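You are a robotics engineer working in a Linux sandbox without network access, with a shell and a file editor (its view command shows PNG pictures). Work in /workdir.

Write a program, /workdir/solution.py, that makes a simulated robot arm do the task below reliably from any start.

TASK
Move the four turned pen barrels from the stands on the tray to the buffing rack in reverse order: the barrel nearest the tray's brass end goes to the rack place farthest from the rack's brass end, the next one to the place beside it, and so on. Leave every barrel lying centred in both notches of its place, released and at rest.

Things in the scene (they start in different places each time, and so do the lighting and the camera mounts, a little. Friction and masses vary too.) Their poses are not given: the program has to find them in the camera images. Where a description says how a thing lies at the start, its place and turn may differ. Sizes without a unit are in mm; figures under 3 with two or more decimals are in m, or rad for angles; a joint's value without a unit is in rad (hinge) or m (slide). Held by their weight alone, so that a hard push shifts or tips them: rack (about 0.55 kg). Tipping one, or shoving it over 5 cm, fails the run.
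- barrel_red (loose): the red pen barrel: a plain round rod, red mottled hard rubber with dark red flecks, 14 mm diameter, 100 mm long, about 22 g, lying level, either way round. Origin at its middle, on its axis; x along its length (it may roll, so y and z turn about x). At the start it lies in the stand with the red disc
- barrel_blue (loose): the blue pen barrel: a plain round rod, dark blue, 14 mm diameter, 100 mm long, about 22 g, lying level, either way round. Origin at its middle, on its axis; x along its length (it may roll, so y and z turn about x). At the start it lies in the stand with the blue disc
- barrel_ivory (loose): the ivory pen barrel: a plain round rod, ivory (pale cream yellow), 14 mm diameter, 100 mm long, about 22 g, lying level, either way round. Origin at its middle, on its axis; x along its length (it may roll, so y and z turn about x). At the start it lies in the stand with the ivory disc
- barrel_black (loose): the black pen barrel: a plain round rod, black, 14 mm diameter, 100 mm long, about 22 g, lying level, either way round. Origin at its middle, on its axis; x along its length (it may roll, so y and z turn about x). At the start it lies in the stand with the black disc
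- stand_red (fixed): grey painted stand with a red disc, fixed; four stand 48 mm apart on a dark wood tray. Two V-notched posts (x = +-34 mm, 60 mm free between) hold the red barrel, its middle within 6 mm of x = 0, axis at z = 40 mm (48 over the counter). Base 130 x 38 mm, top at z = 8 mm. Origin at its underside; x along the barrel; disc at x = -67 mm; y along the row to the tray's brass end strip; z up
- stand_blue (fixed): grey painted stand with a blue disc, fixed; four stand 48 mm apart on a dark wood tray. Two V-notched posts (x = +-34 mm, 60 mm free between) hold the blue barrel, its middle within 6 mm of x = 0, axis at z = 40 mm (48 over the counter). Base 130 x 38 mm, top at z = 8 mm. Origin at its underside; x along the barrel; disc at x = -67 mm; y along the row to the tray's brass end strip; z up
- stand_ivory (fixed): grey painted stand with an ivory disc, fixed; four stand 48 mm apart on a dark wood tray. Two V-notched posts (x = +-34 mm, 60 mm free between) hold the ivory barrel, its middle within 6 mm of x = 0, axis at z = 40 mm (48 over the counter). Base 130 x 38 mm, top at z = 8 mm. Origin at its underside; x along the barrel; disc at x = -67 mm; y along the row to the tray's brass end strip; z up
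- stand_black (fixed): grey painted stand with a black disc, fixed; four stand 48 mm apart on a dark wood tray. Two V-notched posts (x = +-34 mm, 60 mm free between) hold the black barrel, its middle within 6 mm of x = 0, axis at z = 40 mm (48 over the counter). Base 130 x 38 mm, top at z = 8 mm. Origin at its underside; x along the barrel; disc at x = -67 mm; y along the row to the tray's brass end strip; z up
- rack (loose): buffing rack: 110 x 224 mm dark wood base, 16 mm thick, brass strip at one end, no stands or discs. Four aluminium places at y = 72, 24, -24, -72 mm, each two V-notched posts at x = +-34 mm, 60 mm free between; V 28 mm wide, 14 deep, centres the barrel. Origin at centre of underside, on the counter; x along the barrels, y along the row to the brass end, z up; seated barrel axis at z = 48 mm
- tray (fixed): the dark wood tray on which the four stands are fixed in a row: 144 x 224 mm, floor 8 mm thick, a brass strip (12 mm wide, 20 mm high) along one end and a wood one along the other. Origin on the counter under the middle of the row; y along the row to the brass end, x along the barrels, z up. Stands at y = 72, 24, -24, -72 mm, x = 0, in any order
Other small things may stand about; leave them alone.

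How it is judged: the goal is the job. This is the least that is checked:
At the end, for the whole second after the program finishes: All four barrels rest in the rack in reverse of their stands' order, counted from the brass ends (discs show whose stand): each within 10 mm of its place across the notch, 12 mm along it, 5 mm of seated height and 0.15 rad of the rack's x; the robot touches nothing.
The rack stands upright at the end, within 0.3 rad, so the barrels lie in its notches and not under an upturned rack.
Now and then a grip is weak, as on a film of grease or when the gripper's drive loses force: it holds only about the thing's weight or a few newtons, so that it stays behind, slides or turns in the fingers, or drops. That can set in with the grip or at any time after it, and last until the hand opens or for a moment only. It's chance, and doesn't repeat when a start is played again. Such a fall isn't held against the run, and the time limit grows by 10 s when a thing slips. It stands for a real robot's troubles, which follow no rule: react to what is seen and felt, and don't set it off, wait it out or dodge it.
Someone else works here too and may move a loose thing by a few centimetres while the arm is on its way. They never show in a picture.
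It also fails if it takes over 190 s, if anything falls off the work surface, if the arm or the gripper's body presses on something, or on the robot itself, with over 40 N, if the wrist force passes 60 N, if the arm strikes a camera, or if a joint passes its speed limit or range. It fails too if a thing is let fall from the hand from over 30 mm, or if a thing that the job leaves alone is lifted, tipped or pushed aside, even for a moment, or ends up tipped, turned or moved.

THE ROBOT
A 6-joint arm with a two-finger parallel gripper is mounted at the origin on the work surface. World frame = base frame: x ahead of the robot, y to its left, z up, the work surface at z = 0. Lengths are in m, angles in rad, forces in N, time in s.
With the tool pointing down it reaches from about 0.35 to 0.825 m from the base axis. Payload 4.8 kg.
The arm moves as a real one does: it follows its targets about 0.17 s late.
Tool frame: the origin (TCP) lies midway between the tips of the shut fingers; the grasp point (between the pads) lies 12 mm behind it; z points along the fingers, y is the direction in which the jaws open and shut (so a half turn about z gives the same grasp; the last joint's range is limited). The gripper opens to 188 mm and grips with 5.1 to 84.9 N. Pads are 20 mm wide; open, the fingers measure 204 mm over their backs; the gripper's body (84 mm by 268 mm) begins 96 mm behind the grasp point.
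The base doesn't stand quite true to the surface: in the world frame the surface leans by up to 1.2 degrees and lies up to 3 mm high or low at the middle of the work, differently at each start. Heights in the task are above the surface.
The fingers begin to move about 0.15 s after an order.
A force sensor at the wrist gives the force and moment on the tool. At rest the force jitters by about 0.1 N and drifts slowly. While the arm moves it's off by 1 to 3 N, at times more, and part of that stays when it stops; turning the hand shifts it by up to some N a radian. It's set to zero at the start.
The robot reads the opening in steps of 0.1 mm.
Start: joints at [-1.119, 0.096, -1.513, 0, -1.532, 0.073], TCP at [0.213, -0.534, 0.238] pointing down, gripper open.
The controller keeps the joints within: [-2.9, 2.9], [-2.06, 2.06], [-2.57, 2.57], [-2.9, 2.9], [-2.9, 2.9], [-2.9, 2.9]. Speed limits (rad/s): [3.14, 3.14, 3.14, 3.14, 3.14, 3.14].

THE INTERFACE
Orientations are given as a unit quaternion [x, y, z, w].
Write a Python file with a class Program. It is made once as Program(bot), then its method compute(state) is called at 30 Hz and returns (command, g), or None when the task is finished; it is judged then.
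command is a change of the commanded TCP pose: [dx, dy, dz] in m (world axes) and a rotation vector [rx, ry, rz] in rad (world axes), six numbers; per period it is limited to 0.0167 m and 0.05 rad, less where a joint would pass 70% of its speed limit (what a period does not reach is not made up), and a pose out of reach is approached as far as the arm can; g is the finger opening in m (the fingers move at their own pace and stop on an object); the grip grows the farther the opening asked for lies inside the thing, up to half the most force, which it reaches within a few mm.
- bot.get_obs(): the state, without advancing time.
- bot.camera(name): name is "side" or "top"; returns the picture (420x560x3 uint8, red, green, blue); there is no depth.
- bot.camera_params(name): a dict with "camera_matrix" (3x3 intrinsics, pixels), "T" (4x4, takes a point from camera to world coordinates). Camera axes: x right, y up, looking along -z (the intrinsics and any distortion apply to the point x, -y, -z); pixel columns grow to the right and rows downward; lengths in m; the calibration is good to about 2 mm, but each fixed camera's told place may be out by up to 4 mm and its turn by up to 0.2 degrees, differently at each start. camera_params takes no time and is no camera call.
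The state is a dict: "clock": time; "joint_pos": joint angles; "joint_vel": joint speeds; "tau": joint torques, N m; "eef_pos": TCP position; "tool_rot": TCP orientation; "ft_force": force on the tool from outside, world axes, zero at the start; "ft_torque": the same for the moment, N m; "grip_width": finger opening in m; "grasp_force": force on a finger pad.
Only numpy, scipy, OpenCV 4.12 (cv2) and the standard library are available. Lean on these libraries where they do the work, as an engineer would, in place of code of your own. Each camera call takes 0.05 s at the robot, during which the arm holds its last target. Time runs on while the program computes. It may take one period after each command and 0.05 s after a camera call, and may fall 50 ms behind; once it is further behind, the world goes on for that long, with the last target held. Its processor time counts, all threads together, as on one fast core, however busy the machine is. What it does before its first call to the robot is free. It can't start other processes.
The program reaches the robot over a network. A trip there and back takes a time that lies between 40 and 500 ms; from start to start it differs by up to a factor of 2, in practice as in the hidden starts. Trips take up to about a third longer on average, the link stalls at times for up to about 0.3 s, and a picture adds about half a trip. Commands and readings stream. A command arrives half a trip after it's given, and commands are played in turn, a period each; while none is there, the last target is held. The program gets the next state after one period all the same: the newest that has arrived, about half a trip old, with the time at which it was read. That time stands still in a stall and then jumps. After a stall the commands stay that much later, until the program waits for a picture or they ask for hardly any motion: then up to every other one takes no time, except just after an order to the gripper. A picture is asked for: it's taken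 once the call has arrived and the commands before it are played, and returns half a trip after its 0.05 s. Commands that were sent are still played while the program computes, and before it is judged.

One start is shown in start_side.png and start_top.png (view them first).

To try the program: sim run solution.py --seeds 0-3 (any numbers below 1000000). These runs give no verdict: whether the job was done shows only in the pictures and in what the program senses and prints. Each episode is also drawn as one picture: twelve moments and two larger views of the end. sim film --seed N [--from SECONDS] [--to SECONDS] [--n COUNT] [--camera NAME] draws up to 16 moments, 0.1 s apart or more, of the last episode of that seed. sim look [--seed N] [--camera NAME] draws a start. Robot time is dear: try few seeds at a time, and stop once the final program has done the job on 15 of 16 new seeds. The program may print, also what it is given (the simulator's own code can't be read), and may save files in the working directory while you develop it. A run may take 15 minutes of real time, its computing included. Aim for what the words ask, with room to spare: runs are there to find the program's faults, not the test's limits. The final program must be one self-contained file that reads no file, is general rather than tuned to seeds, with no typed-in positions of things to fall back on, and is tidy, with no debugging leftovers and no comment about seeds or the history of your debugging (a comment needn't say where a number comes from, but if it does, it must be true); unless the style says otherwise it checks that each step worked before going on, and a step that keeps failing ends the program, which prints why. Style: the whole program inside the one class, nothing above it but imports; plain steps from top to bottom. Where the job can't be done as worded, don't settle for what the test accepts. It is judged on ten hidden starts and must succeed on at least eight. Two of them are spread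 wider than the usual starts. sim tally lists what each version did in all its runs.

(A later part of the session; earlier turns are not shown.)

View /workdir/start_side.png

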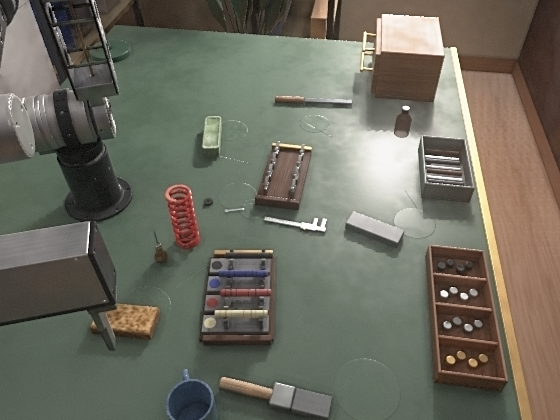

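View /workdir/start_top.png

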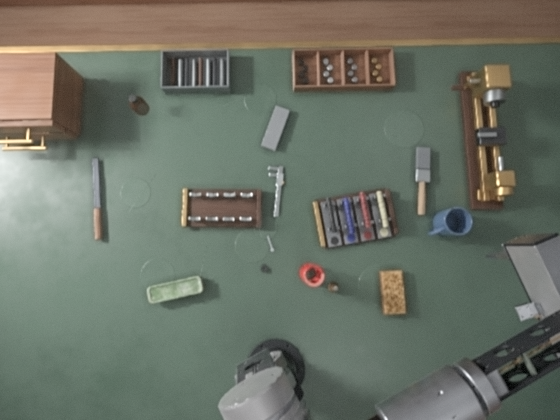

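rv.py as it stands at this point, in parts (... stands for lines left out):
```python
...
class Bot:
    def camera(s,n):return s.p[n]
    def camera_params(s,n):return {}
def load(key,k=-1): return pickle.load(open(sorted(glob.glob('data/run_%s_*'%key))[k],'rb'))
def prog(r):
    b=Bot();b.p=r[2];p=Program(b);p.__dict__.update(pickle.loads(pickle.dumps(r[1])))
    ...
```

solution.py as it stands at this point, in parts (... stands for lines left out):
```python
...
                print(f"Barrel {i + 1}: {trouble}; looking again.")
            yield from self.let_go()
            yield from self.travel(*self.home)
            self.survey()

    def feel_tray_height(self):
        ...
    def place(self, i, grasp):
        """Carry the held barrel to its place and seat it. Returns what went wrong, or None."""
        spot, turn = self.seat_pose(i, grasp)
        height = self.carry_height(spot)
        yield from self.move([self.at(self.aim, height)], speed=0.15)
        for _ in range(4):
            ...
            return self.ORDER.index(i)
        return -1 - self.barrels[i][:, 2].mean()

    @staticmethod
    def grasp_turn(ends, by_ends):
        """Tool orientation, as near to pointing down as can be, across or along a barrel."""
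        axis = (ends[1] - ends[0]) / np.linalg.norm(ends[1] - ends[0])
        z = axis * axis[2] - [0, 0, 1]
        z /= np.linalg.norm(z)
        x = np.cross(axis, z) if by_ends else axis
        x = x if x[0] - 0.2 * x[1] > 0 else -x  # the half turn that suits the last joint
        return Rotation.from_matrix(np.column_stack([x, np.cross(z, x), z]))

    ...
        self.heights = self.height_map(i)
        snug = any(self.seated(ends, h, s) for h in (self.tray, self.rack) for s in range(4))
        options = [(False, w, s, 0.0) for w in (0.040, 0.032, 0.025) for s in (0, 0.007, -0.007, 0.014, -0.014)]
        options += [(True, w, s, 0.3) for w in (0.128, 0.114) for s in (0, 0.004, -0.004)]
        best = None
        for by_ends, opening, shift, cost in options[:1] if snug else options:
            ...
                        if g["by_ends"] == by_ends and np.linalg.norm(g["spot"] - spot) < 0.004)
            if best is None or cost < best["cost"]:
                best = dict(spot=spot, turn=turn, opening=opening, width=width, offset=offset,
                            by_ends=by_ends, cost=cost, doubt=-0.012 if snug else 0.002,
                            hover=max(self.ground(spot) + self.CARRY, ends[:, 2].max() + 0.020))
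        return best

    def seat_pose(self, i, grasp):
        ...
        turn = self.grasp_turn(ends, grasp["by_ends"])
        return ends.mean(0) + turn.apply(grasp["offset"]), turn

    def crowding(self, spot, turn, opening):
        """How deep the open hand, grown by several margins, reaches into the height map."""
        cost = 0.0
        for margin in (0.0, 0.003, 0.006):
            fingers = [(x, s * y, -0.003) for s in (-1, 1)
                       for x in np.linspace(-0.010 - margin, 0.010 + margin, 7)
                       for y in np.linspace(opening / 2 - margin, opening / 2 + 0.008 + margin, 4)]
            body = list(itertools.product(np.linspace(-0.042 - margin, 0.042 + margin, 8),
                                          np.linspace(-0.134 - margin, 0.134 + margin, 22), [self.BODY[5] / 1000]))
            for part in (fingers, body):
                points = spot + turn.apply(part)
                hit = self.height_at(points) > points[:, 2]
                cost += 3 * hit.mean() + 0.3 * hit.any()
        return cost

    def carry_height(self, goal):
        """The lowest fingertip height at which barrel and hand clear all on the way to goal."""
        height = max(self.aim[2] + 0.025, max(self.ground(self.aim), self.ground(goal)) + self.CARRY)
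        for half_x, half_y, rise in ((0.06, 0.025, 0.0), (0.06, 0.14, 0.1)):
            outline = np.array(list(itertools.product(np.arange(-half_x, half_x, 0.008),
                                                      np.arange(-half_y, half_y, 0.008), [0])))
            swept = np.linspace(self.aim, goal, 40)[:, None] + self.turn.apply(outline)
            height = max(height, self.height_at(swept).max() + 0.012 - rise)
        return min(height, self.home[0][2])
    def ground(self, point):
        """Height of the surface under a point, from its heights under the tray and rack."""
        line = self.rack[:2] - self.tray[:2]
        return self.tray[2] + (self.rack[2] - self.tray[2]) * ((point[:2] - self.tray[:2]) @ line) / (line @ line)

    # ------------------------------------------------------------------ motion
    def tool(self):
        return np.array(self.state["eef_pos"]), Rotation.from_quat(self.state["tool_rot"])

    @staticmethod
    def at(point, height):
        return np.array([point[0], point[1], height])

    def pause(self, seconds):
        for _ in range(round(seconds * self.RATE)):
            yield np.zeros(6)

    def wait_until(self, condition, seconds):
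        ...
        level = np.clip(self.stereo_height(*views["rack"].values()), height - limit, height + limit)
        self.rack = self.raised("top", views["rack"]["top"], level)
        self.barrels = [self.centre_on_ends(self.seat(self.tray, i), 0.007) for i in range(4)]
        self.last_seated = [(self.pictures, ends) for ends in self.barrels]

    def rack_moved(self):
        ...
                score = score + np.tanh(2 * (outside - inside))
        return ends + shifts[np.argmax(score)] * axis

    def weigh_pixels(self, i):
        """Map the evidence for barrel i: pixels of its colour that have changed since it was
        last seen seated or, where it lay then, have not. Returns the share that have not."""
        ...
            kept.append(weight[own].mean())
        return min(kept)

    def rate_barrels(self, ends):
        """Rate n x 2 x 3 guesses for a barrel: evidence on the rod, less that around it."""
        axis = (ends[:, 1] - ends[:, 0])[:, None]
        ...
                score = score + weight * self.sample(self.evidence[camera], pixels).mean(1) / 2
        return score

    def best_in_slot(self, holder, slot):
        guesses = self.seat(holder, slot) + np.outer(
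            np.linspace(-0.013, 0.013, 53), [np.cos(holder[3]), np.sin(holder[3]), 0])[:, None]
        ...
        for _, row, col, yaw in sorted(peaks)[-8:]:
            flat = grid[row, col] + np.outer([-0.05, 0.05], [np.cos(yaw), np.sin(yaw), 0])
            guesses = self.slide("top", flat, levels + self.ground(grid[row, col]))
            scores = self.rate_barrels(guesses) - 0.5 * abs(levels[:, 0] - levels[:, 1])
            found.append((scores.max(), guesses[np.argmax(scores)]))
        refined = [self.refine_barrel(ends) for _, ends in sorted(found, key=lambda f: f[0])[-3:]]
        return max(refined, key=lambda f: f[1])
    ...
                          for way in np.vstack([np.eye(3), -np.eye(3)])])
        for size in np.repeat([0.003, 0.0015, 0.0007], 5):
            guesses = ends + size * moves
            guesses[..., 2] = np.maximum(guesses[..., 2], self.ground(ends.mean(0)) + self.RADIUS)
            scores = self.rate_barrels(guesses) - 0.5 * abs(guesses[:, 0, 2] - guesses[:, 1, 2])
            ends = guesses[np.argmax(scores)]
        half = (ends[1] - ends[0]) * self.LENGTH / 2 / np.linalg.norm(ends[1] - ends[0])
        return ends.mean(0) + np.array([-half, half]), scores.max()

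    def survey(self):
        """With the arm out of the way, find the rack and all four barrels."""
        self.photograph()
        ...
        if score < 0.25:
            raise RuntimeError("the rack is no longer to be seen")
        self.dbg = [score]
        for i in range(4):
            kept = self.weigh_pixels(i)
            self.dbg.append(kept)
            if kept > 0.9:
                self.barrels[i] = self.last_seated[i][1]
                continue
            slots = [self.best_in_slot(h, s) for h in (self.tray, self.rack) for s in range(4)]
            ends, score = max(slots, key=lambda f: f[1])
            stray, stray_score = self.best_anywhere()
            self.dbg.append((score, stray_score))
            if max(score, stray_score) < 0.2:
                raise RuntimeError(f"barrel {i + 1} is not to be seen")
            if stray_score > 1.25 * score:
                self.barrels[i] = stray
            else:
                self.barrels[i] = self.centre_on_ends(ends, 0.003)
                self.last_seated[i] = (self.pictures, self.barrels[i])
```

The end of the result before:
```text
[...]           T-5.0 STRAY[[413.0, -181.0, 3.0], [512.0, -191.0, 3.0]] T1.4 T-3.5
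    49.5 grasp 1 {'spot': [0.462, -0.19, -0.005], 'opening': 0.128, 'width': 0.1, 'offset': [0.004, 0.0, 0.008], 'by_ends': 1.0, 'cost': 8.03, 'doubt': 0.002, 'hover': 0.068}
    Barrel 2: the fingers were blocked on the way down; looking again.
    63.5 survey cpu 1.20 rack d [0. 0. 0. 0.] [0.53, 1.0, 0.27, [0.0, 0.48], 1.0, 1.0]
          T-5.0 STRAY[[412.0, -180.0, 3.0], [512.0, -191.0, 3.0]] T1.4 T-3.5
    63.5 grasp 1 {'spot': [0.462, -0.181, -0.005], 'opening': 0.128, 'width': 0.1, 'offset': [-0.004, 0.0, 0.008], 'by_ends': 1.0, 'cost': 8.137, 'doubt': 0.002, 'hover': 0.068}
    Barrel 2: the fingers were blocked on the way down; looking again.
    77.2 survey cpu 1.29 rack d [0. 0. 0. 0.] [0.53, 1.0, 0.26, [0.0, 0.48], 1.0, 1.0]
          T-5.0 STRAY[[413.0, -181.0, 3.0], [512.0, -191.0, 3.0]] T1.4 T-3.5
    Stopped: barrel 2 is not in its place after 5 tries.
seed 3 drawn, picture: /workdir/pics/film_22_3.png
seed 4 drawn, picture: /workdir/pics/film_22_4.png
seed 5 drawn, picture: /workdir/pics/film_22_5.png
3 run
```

```bash
cd /workdir; cat > cases.py <<'E'
from rv import *
def S(key,k=-1): return [r for r in load(key,k)[0] if r[0]=='survey']
if __name__=='__main__':
  rows=[]
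  for a in sys.argv[1:]:
    key,n,i,where=a.split(':');i=int(i);p=prog(S(key)[int(n)]);ls=list(p.last_seated)
    try:p.survey()
    except RuntimeError as e:print(e)
    print(a,[np.round(np.float64(x),2).tolist() for x in p.dbg],(p.barrels[i]*1000).round().tolist());p.last_seated=ls;p.weigh_pixels(i)
    P={'t':p.tray,'r':p.rack}.get(where,p.barrels[i].mean(0))
    rows.append(np.hstack([crop(p,c,im,P,120,96,4) for c in p.CAMERAS for im in(p.pictures[c],p.evidence[c])]))
  cv2.imwrite('z.png',np.vstack(rows)[...,::-1])
E
python3 cases.py 307060:0:1:r 307060:0:1:t 296638:5:1:r 312629:3:1:r 312629:3:1:t; cp z.png z1.png;  python3 cases.py 296638:2:2:t 296638:3:2:t 296638:4:2:r 312629:2:2:t 312629:0:1:b
```

View /workdir/z1.png

View /workdir/z.png

```text
307060:0:1:r [0.53, 1.0, 0.26, [0.0, 0.48], 0.89, [0.74, 0.75], 1.0] [[413.0, -181.0, 3.0], [513.0, -191.0, 3.0]]
307060:0:1:t [0.53, 1.0, 0.26, [0.0, 0.48], 0.89, [0.74, 0.75], 1.0] [[413.0, -181.0, 3.0], [513.0, -191.0, 3.0]]
296638:5:1:r [0.56, 1.0, 0.59, [0.22, 0.44], 0.04, [0.44, 0.46], 1.0] [[344.0, -339.0, 8.0], [444.0, -334.0, 9.0]]
312629:3:1:r [0.52, 1.0, 0.37, [0.18, 0.37], 0.03, [0.45, 0.53], 0.99] [[414.0, -229.0, 45.0], [514.0, -220.0, 45.0]]
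312629:3:1:t [0.52, 1.0, 0.37, [0.18, 0.37], 0.03, [0.45, 0.53], 0.99] [[414.0, -229.0, 45.0], [514.0, -220.0, 45.0]]
296638:2:2:t [0.58, 0.68, [0.38, 0.42], 0.99, 0.05, [0.1, 0.41], 0.71, [0.67, 0.71]] [[364.0, -254.0, 10.0], [429.0, -201.0, 64.0]]
296638:3:2:t [0.58, 0.62, [0.42, 0.47], 1.0, 0.06, [0.12, 0.49], 1.0] [[364.0, -251.0, 14.0], [441.0, -205.0, 58.0]]
296638:4:2:r [0.56, 0.75, [0.53, 0.57], 0.98, 0.04, [0.53, 0.54], 1.0] [[490.0, 271.0, 42.0], [588.0, 252.0, 42.0]]
312629:2:2:t [0.53, 1.0, 1.0, 0.02, [0.33, 0.59], 0.74, [0.66, 0.67]] [[439.0, -187.0, 24.0], [532.0, -180.0, 62.0]]
312629:0:1:b [0.53, 1.0, 0.39, [0.12, 0.52], 0.81, [0.69, 0.7], 0.97] [[606.0, -27.0, 11.0], [509.0, -3.0, 7.0]]
```

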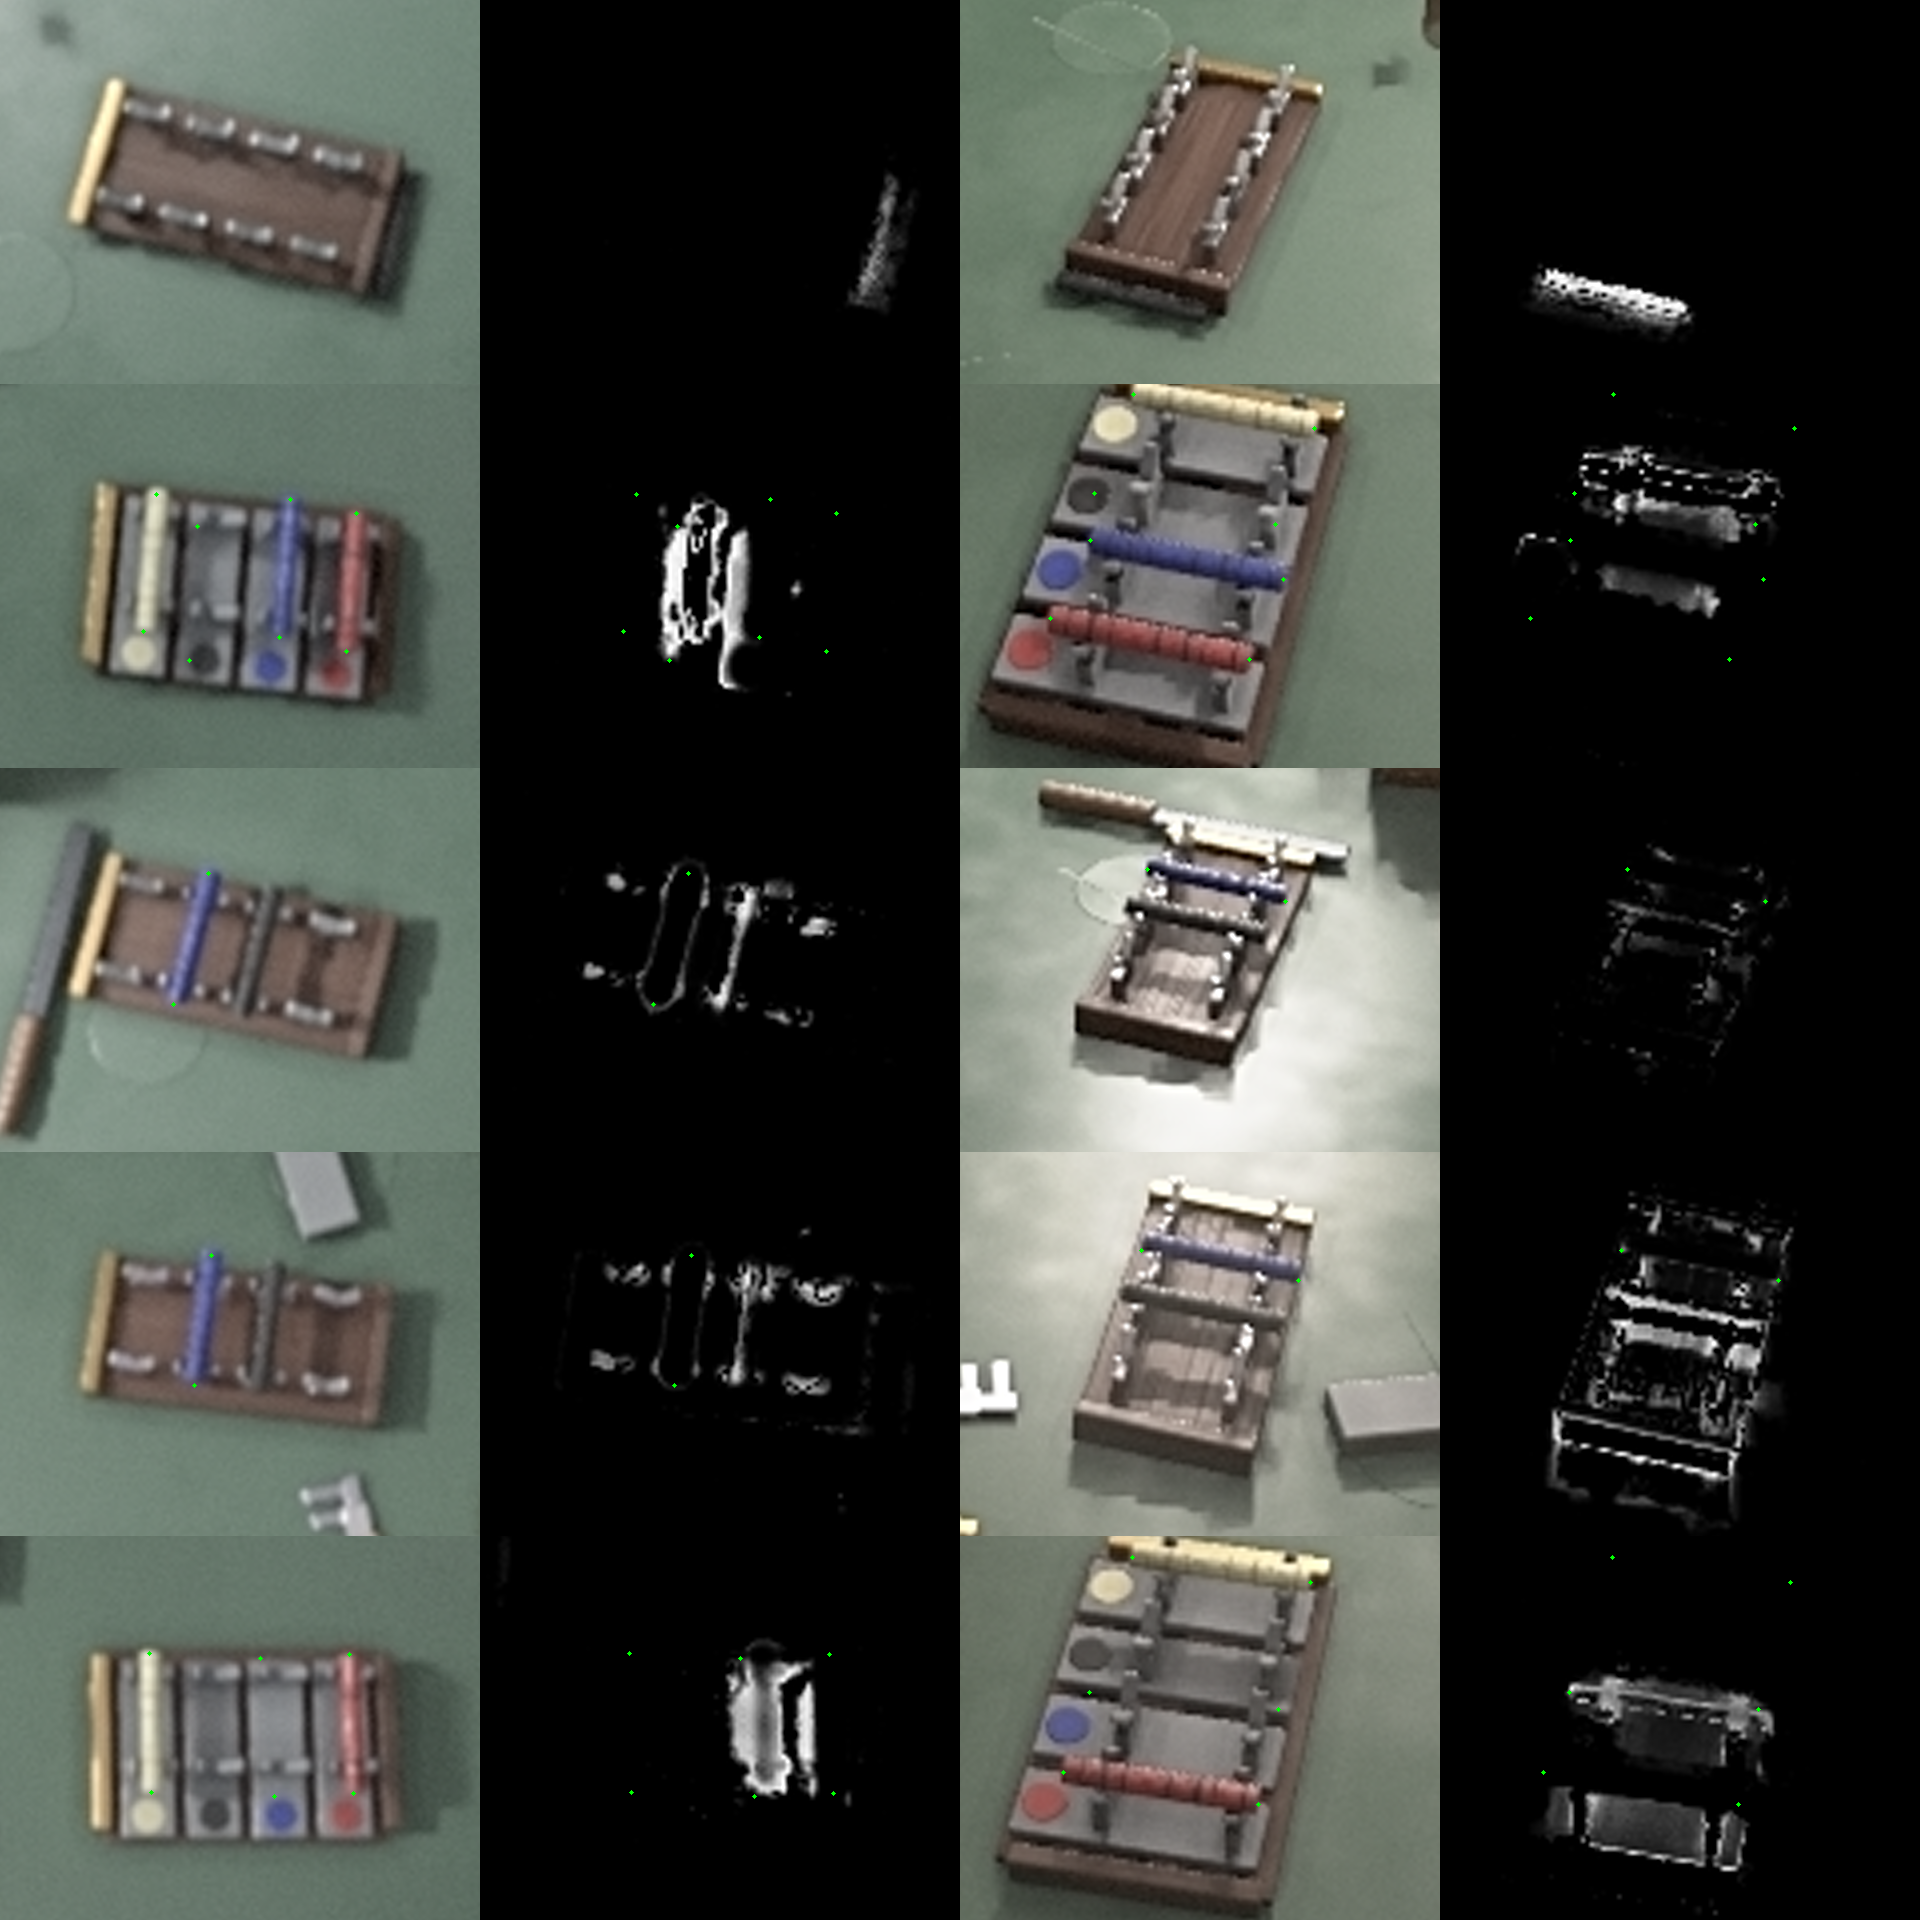

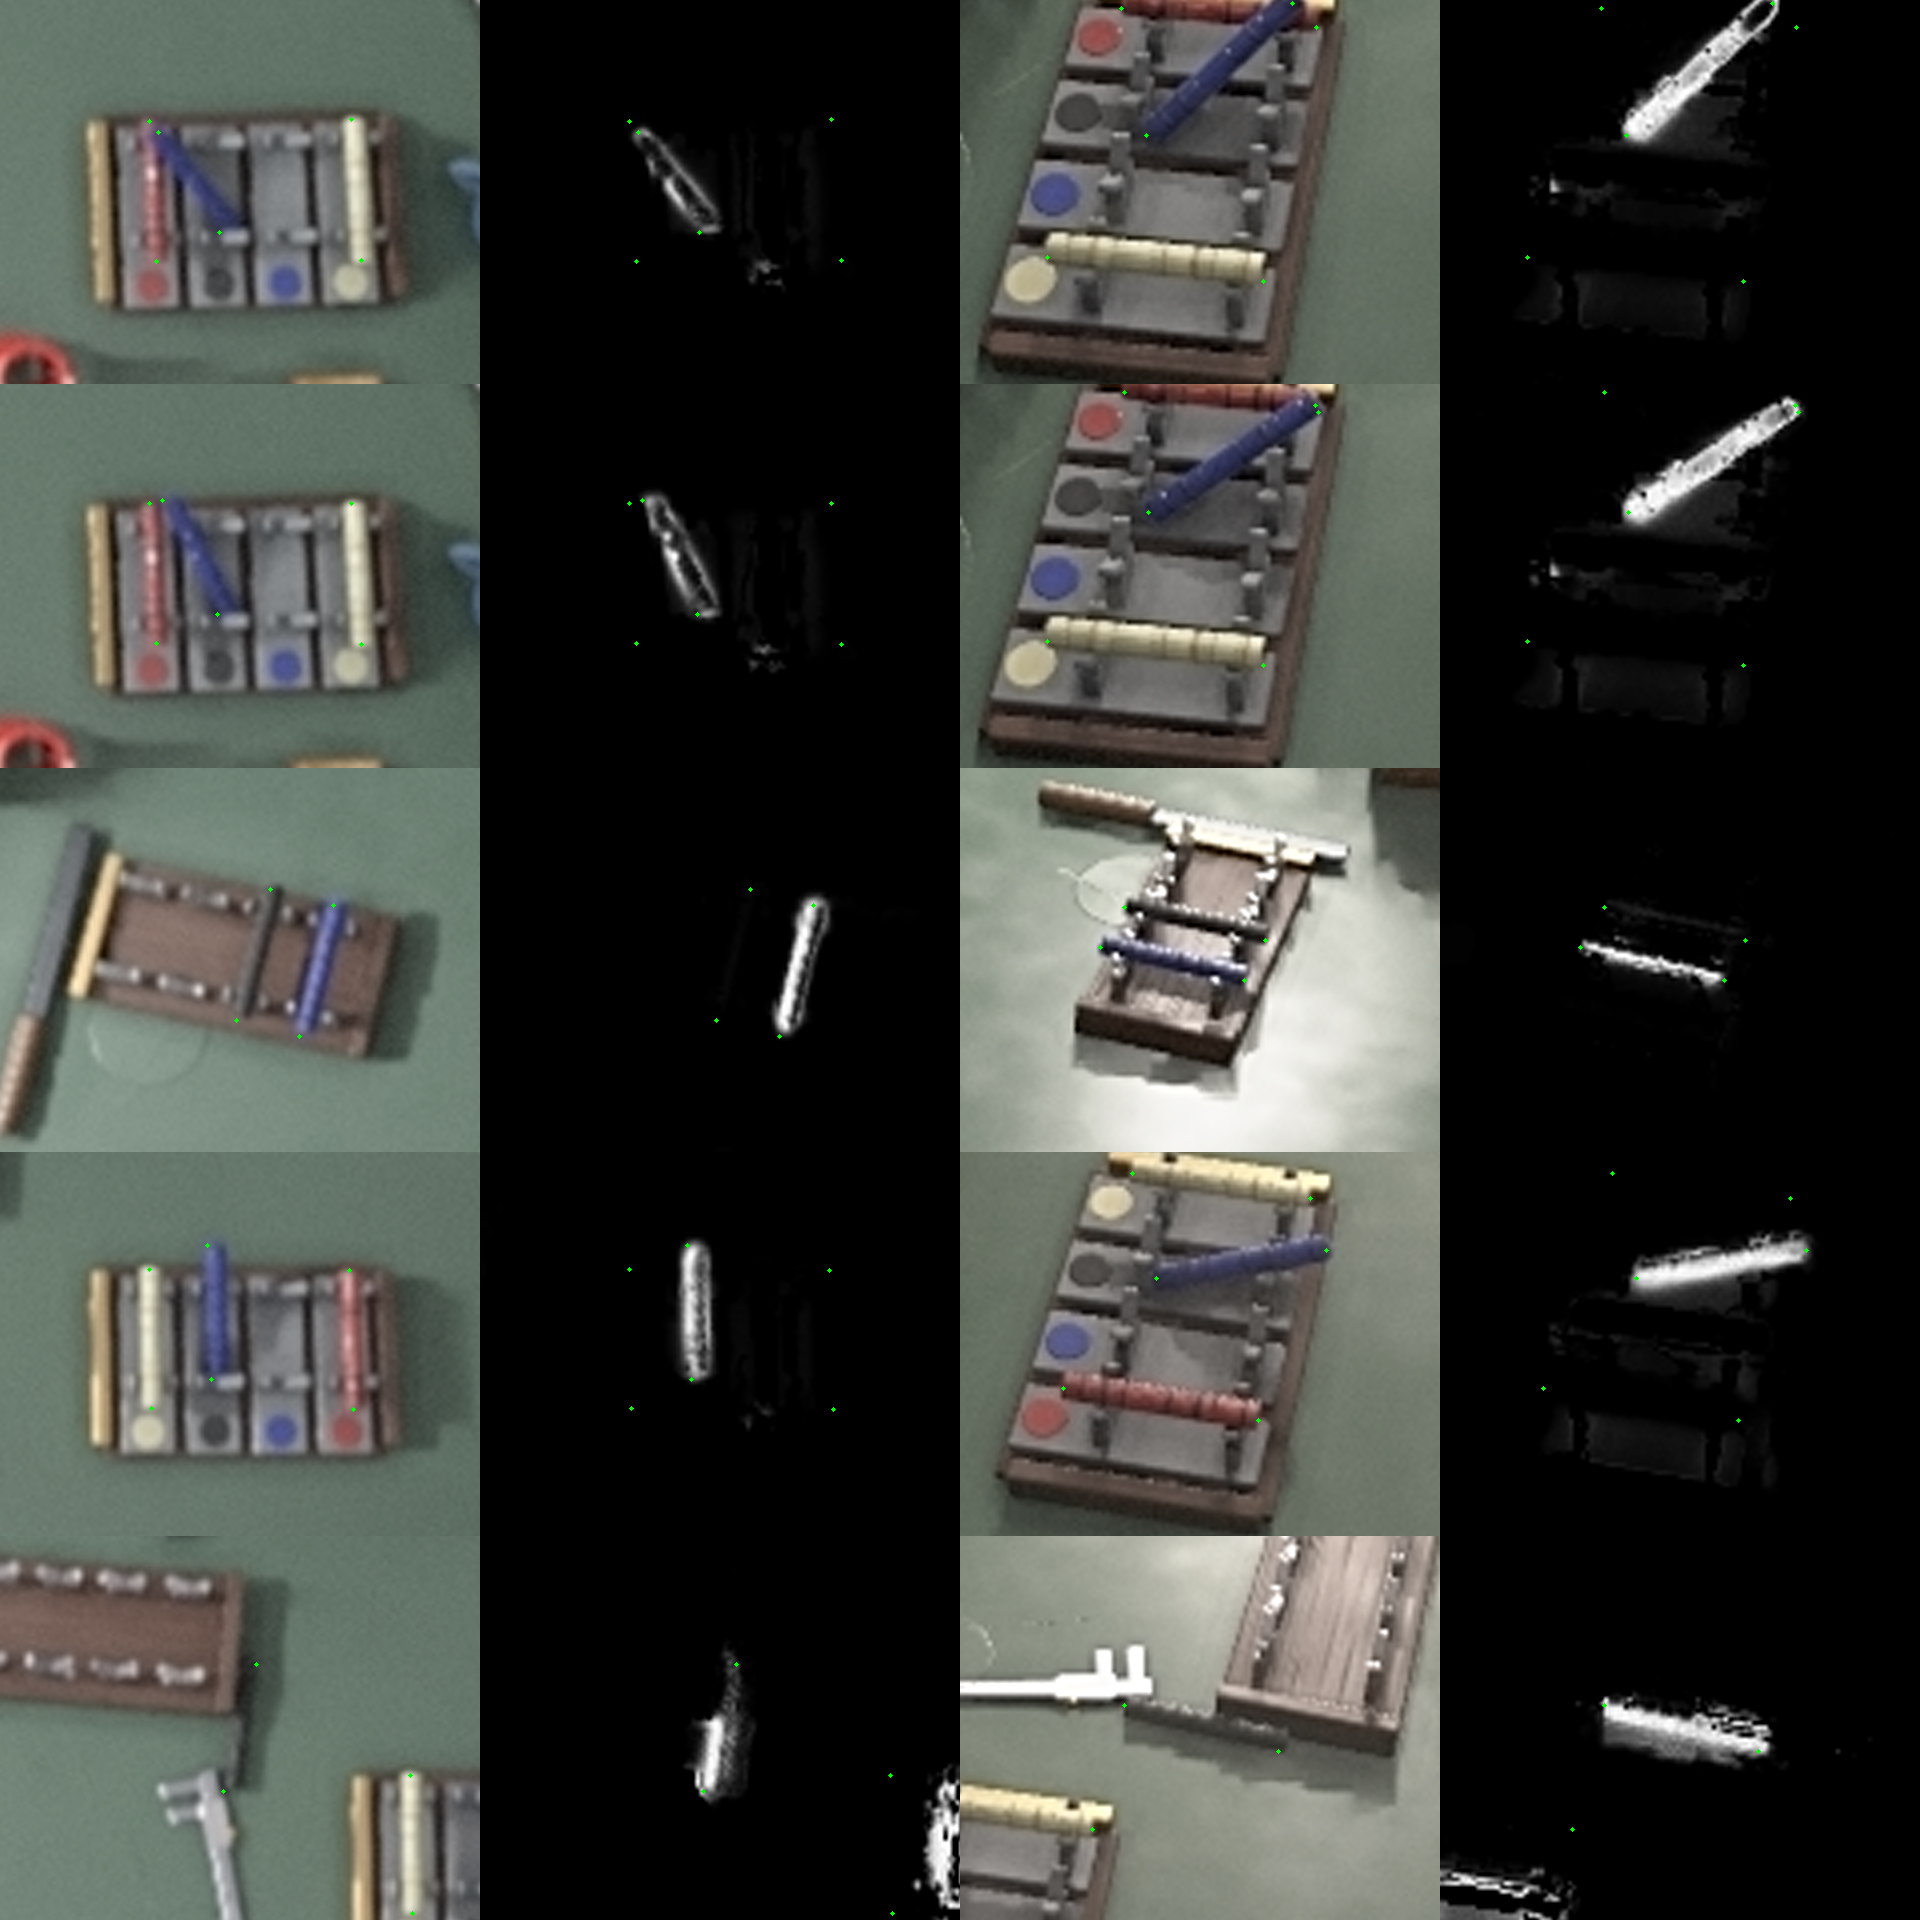

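```bash
cd /workdir; python3 - <<'E'
s=open('solution.py').read()
def R(a,b):
    global s
    assert s.count(a)==1,a
    s=s.replace(a,b)
a=s.index("    def weigh_pixels");b=s.index("    def rate_barrels(")
s=s[:a]+'''    def remember(self, i):
        """Keep the view in which barrel i is seated, to compare later views with."""
        self.last_seated[i] = (self.pictures, self.rack, self.barrels[i])

    def recall(self, i):
        """The pictures and pose of barrel i when last seated, moved along with the rack."""
        pictures, rack, ends = self.last_seated[i]
        if any(self.seated(ends, rack, slot) for slot in range(4)):
            ends = self.to_world(self.rack, self.to_local(rack, ends))
        corners = self.box(-55, 55, -112, 112, 35, 35)[::2]
        moved = {}
        for camera, picture in pictures.items():
            warp = cv2.getPerspectiveTransform(*(self.project(camera, self.to_world(pose, corners)).astype(np.float32)
                                                 for pose in (rack, self.rack)))
            on_rack = self.silhouette(camera, self.solids("rack") + [self.rod(self.seat(self.rack, s)) for s in range(4)], 1)
            moved[camera] = picture.copy()
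            moved[camera][on_rack] = cv2.warpPerspective(picture, warp, picture.shape[1::-1])[on_rack]
        return moved, ends

    def unlikeness(self, camera, i, picture):
        """Per pixel, how far the colour is from barrel i's, allowing for shade and glare."""
        light, red, yellow = cv2.split(self.colours(picture))
        tint_light, tint_red, tint_yellow = self.tints[camera][i]
        strength = np.hypot(tint_red, tint_yellow) + 1e-3
        depth = np.clip((red * tint_red + yellow * tint_yellow) / strength ** 2, 0.8 if camera == "top" else 0.6, 2.0)
        hue = cv2.magnitude(red - depth * tint_red, yellow - depth * tint_yellow) / (0.06 + 0.05 * strength)
        return cv2.magnitude(hue, np.maximum((light - tint_light) / 0.4, (tint_light - light) / 1.0))

    def weigh_pixels(self, i, before, ends):
        """Map the evidence for barrel i: pixels that have changed to its colour or, where it
        lay before, have kept it. Returns the share of the latter that are unchanged."""
        self.evidence, kept = {}, []
        for camera in self.CAMERAS:
            pair = [cv2.GaussianBlur(p[camera], (0, 0), 0.6) for p in (self.pictures, before)]
            change = np.maximum.reduce(cv2.split(cv2.absdiff(*pair)))
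            now, then = (self.unlikeness(camera, i, p) for p in pair)
            weight = np.clip((change - 4) / 8, 0, 1) * np.clip(0.2 + then - now, 0, 1)
            own = self.silhouette(camera, [self.rod(ends)])
            weight[own] = np.clip((20 - change[own]) / 10, 0, 1)
            self.evidence[camera] = np.exp(-now * now / 2) * weight
            kept.append(weight[own].mean())
        return np.mean(kept)

'''+s[b:]
R("        self.last_seated = [(self.pictures, ends) for ends in self.barrels]","        self.last_seated = [(self.pictures, self.rack, ends) for ends in self.barrels]")
a=s.index("        for i in range(4):\n            kept = ")
s=s[:a]+'''        for i in range(4):
            before, ends = self.recall(i)
            kept = self.weigh_pixels(i, before, ends)
            self.dbg.append(kept)
            if i == handled or kept < 0.7:
                slots = [self.best_in_slot(h, s) for h in (self.tray, self.rack) for s in range(4)]
                ends, score = max(slots, key=lambda f: f[1])
                stray, stray_score = self.best_anywhere()
                self.dbg.append((score, stray_score))
                if max(score, stray_score) < 0.15:
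                    raise RuntimeError(f"barrel {i + 1} is not to be seen")
                if stray_score > 1.25 * score:
                    self.barrels[i] = stray
                    continue
                ends = self.centre_on_ends(ends, 0.003)
            self.barrels[i] = ends
            self.last_seated[i] = (self.pictures, self.rack, ends)
'''
R('''    def remember(self, i):
        """Keep the view in which barrel i is seated, to compare later views with."""
        self.last_seated[i] = (self.pictures, self.rack, self.barrels[i])

''','')
R("def survey(self):","def survey(self, handled):");R("self.survey()","self.survey(i)")
R("            scores = self.rate_barrels(guesses) - 0.5 * abs(levels[:, 0] - levels[:, 1])\n","            scores = self.rate_barrels(guesses) - self.implausibility(guesses)\n")
R('''            guesses[..., 2] = np.maximum(guesses[..., 2], self.ground(ends.mean(0)) + self.RADIUS)
            scores = self.rate_barrels(guesses) - 0.5 * abs(guesses[:, 0, 2] - guesses[:, 1, 2])
''','''            scores = self.rate_barrels(guesses) - self.implausibility(guesses)
''')
R("    def best_in_slot(",'''    def implausibility(self, ends):
        """Penalty on guesses that slope, or lie within the counter, the tray or the rack."""
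        points = np.linspace(ends[:, 0], ends[:, 1], 5).reshape(-1, 3)
        floor = self.ground(points) + self.RADIUS
        for holder, middle, half in ((self.tray, -0.015, 0.063), (self.rack, 0.0, 0.052)):
            x, y, _ = self.to_local(holder, points).T
            floor += 0.013 * ((abs(x - middle) < half) & (abs(y) < 0.109))
        sunk = np.maximum(floor - points[:, 2], 0).reshape(5, -1).mean(0)
        return 40 * sunk + 0.5 * abs(ends[:, 0, 2] - ends[:, 1, 2])

    def best_in_slot(''')
R("((point[:2] - self.tray[:2]) @ line)","((point[..., :2] - self.tray[:2]) @ line)")
# hover just above whatever is near the fingers
R('''by_ends=by_ends, cost=cost, doubt=-0.012 if snug else 0.002,
                            hover=max(self.ground(spot) + self.CARRY, ends[:, 2].max() + 0.020))
''','''by_ends=by_ends, cost=cost, doubt=-0.012 if snug else 0.002)
        under = self.height_at(best["spot"] + best["turn"].apply(self.fingers(best["opening"], 0.008)))
        best["hover"] = max(under.max(), ends[:, 2].max() + self.RADIUS) + 0.012
''')
R('''            fingers = [(x, s * y, -0.003) for s in (-1, 1)
                       for x in np.linspace(-0.010 - margin, 0.010 + margin, 7)
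                       for y in np.linspace(opening / 2 - margin, opening / 2 + 0.008 + margin, 4)]
''','')
R("for part in (fingers, body):","for part in (self.fingers(opening, margin), body):")
R("    def crowding(",'''    @staticmethod
    def fingers(opening, margin):
        """Points across both fingertips, grown by a margin, in the tool frame."""
        return [(x, side * y, -0.003) for side in (-1, 1)
                for x in np.linspace(-0.010 - margin, 0.010 + margin, 7)
                for y in np.linspace(opening / 2 - margin, opening / 2 + 0.008 + margin, 5)]

    def crowding(''')
R("for s in (0, 0.004, -0.004)]","for s in (0, 0.004, -0.004, 0.007, -0.007)]")
R("def carry_height(self, goal):","def carry_height(self, goal, turn):");R("self.carry_height(spot)","self.carry_height(spot, turn)")
R("[:, None] + self.turn.apply(outline)","[:, None] + np.vstack([t.apply(outline) for t in (self.turn, turn)])")
open('solution.py','w').write(s)
h=open('harness.txt').read()
h=h.replace("def survey(s):","def survey(s,i):").replace("super().survey()","super().survey(i)").replace("s.snap('survey');","s.snap('survey'); s.rec[-1][1]['handled']=i;").replace("for c,v in p.items()},e) for p,e in","for c,v in p.items()},r,e) for p,r,e in").replace("s.carry_height(s.seat_pose(i,g)[0])","s.carry_height(*s.seat_pose(i,g))")
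open('harness.txt','w').write(h)
E
cat > replay.py <<'E'
from rv import *
import time
H={'313144':[0,1,1,2,3],'317737':[3,2,1,0],'303119':[0,1,2,3],'296638':[1,1,2,2,2,2],'312629':[1,1,2,2],'307060':[1]}
def desc(p):
    o=[]
    for i,e in enumerate(p.barrels):
        if p.seated(e,p.tray,i): o.append('T%.1f'%(1000*p.to_local(p.tray,e)[:,0].mean()))
        elif p.seated(e,p.rack,3-i): o.append('R%.1f'%(1000*p.to_local(p.rack,e)[:,0].mean()))
        else: o.append('STRAY'+str((e*1000).round().astype(int).tolist()))
    return ' '.join(o)
def replay(f,hs=None,show=None):
    rec,_=pickle.load(open(f,'rb'));S=[r for r in rec if r[0]=='survey'];d=dict(S[0][1]);d.pop('last_seated')
    p=prog([0,d,rec[0][2]]);p.photograph();rk=p.rack
    first=[r for r in rec if r[0]=='place']
    if first: rk=first[0][1]['rack']
    p.last_seated=[(p.pictures,rk,e) for e in p.barrels];rows=[]
    for n,r in enumerate(S[:len(hs)] if hs else S):
        p.bot.p=r[2];i=hs[n] if hs else r[1]['handled'];ls=list(p.last_seated);t=time.time()
        try:p.survey(i)
        except RuntimeError as e:print(e)
        print(' ',n,i,'%.1fs'%(time.time()-t),[np.round(np.float64(x),2).tolist() for x in p.dbg],desc(p))
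        if 'STRAY' in desc(p) or show:
            l2=p.last_seated;p.last_seated=ls;p.weigh_pixels(i,*p.recall(i));p.last_seated=l2
            rows.append(np.hstack([crop(p,c,im,p.barrels[i].mean(0),100,64,4) for c in p.CAMERAS for im in(p.pictures[c],p.evidence[c])]))
    return rows
if __name__=='__main__':
    rows=[]
    if len(sys.argv)>1:
        for k in sys.argv[1:]: print(k);rows+=replay(sorted(glob.glob('data/run_%s_*'%k))[-1])
    else:
        for k,hs in H.items(): print(k);rows+=replay(sorted(glob.glob('data/run_%s_*'%k))[0],hs)
    if rows: cv2.imwrite('z.png',np.vstack(rows)[...,::-1])
E
python3 replay.py
```

View /workdir/z.png

```text
313144
  0 0 1.5s [0.51, 0.14, [0.58, 0.75], 0.97, 0.96, 1.0] STRAY[[603, -292, 46], [702, -279, 48]] T6.0 T3.0 T7.0
  1 1 1.9s [0.49, 0.14, [0.57, 0.76], 0.17, [0.72, 0.73], 0.89, 0.96] STRAY[[603, -292, 46], [702, -278, 46]] R-8.9 T3.0 T7.0
  2 1 1.7s [0.5, 0.14, [0.58, 0.77], 0.8, [0.68, 0.69], 1.0, 1.0] STRAY[[602, -291, 46], [701, -279, 45]] R-0.3 T3.0 T7.0
  3 2 1.9s [0.48, 0.14, [0.56, 0.77], 0.99, 0.19, [0.78, 0.82], 0.91] STRAY[[602, -292, 46], [701, -279, 46]] R-0.3 R-2.1 T7.0
  4 3 2.0s [0.47, 0.14, [0.56, 0.77], 0.96, 0.94, 0.28, [0.43, 0.51]] STRAY[[602, -292, 46], [701, -279, 46]] R-0.3 R-2.1 R-2.0
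317737
  0 3 1.7s [0.48, 1.0, 1.0, 1.0, 0.08, [0.7, 0.73]] T0.5 T0.5 T0.0 R0.1
  1 2 1.6s [0.47, 1.0, 1.0, 0.3, [0.6, 0.62], 1.0] T0.5 T0.5 R2.1 R0.1
  2 1 1.6s [0.45, 1.0, 0.07, [0.73, 0.75], 1.0, 1.0] T0.5 R-2.6 R2.1 R0.1
  3 0 1.5s [0.45, 0.08, [0.82, 0.84], 1.0, 1.0, 1.0] R0.4 R-2.6 R2.1 R0.1
303119
  0 0 1.4s [0.49, 0.29, [0.68, 0.72], 0.89, 0.93, 1.0] R-0.1 T-0.5 T4.0 T-3.0
  1 1 1.3s [0.48, 0.91, 0.16, [0.6, 0.7], 0.87, 0.96] R-0.1 R-0.4 T4.0 T-3.0
  2 2 1.6s [0.47, 0.99, 0.95, 0.34, [0.39, 0.5], 0.88] R-0.1 R-0.4 STRAY[[696, -308, 46], [599, -284, 47]] T-3.0
  3 3 1.9s [0.46, 1.0, 1.0, 0.34, [0.44, 0.57], 0.17, [0.78, 0.81]] R-0.1 R-0.4 STRAY[[698, -307, 43], [601, -283, 45]] R-0.7
296638
  0 1 1.6s [0.6, 1.0, 0.28, [0.17, 0.43], 0.76, 1.0] T1.5 STRAY[[321, 273, 1], [407, 325, 1]] T-1.5 T-3.5
  1 1 1.4s [0.57, 1.0, 0.28, [0.3, 0.3], 1.0, 1.0] T1.5 R-0.0 T-1.5 T-3.5
  2 2 1.4s [0.58, 0.74, 1.0, 0.14, [0.16, 0.73], 0.79] T1.5 R-0.0 STRAY[[365, -259, 17], [430, -203, 69]] T-3.5
  3 2 1.5s [0.58, 0.72, 1.0, 0.14, [0.21, 0.76], 1.0] T1.5 R-0.0 STRAY[[366, -262, 26], [443, -210, 64]] T-3.5
  4 2 1.5s [0.56, 0.88, 0.99, 0.11, [0.64, 0.65], 1.0] T1.5 R-0.0 STRAY[[490, 271, 42], [588, 252, 42]] T-3.5
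  5 2 1.8s [0.56, 1.0, 0.69, [0.38, 0.39], 0.09, [0.55, 0.57], 1.0] T1.5 R-1.1 R0.5 T-3.5
312629
  0 1 1.5s [0.53, 1.0, 0.45, [0.3, 0.52], 0.83, 0.99] T-2.5 STRAY[[608, -25, 9], [510, -6, 7]] T1.0 T-2.5
  1 1 1.5s [0.52, 1.0, 0.45, [0.43, 0.49], 1.0, 1.0] T-2.5 R2.1 T1.0 T-2.5
  2 2 1.6s [0.53, 1.0, 1.0, 0.1, [0.49, 0.78], 0.8] T-2.5 R2.1 STRAY[[440, -191, 28], [531, -184, 67]] T-2.5
  3 2 1.5s [0.52, 1.0, 0.71, 0.08, [0.48, 0.53], 1.0] T-2.5 R2.1 R4.0 T-2.5
307060
  0 1 1.3s [0.53, 1.0, 0.33, [0.15, 0.52], 0.91, 1.0] T-5.0 STRAY[[587, 101, 18], [490, 127, 16]] T1.5 T-3.5
```

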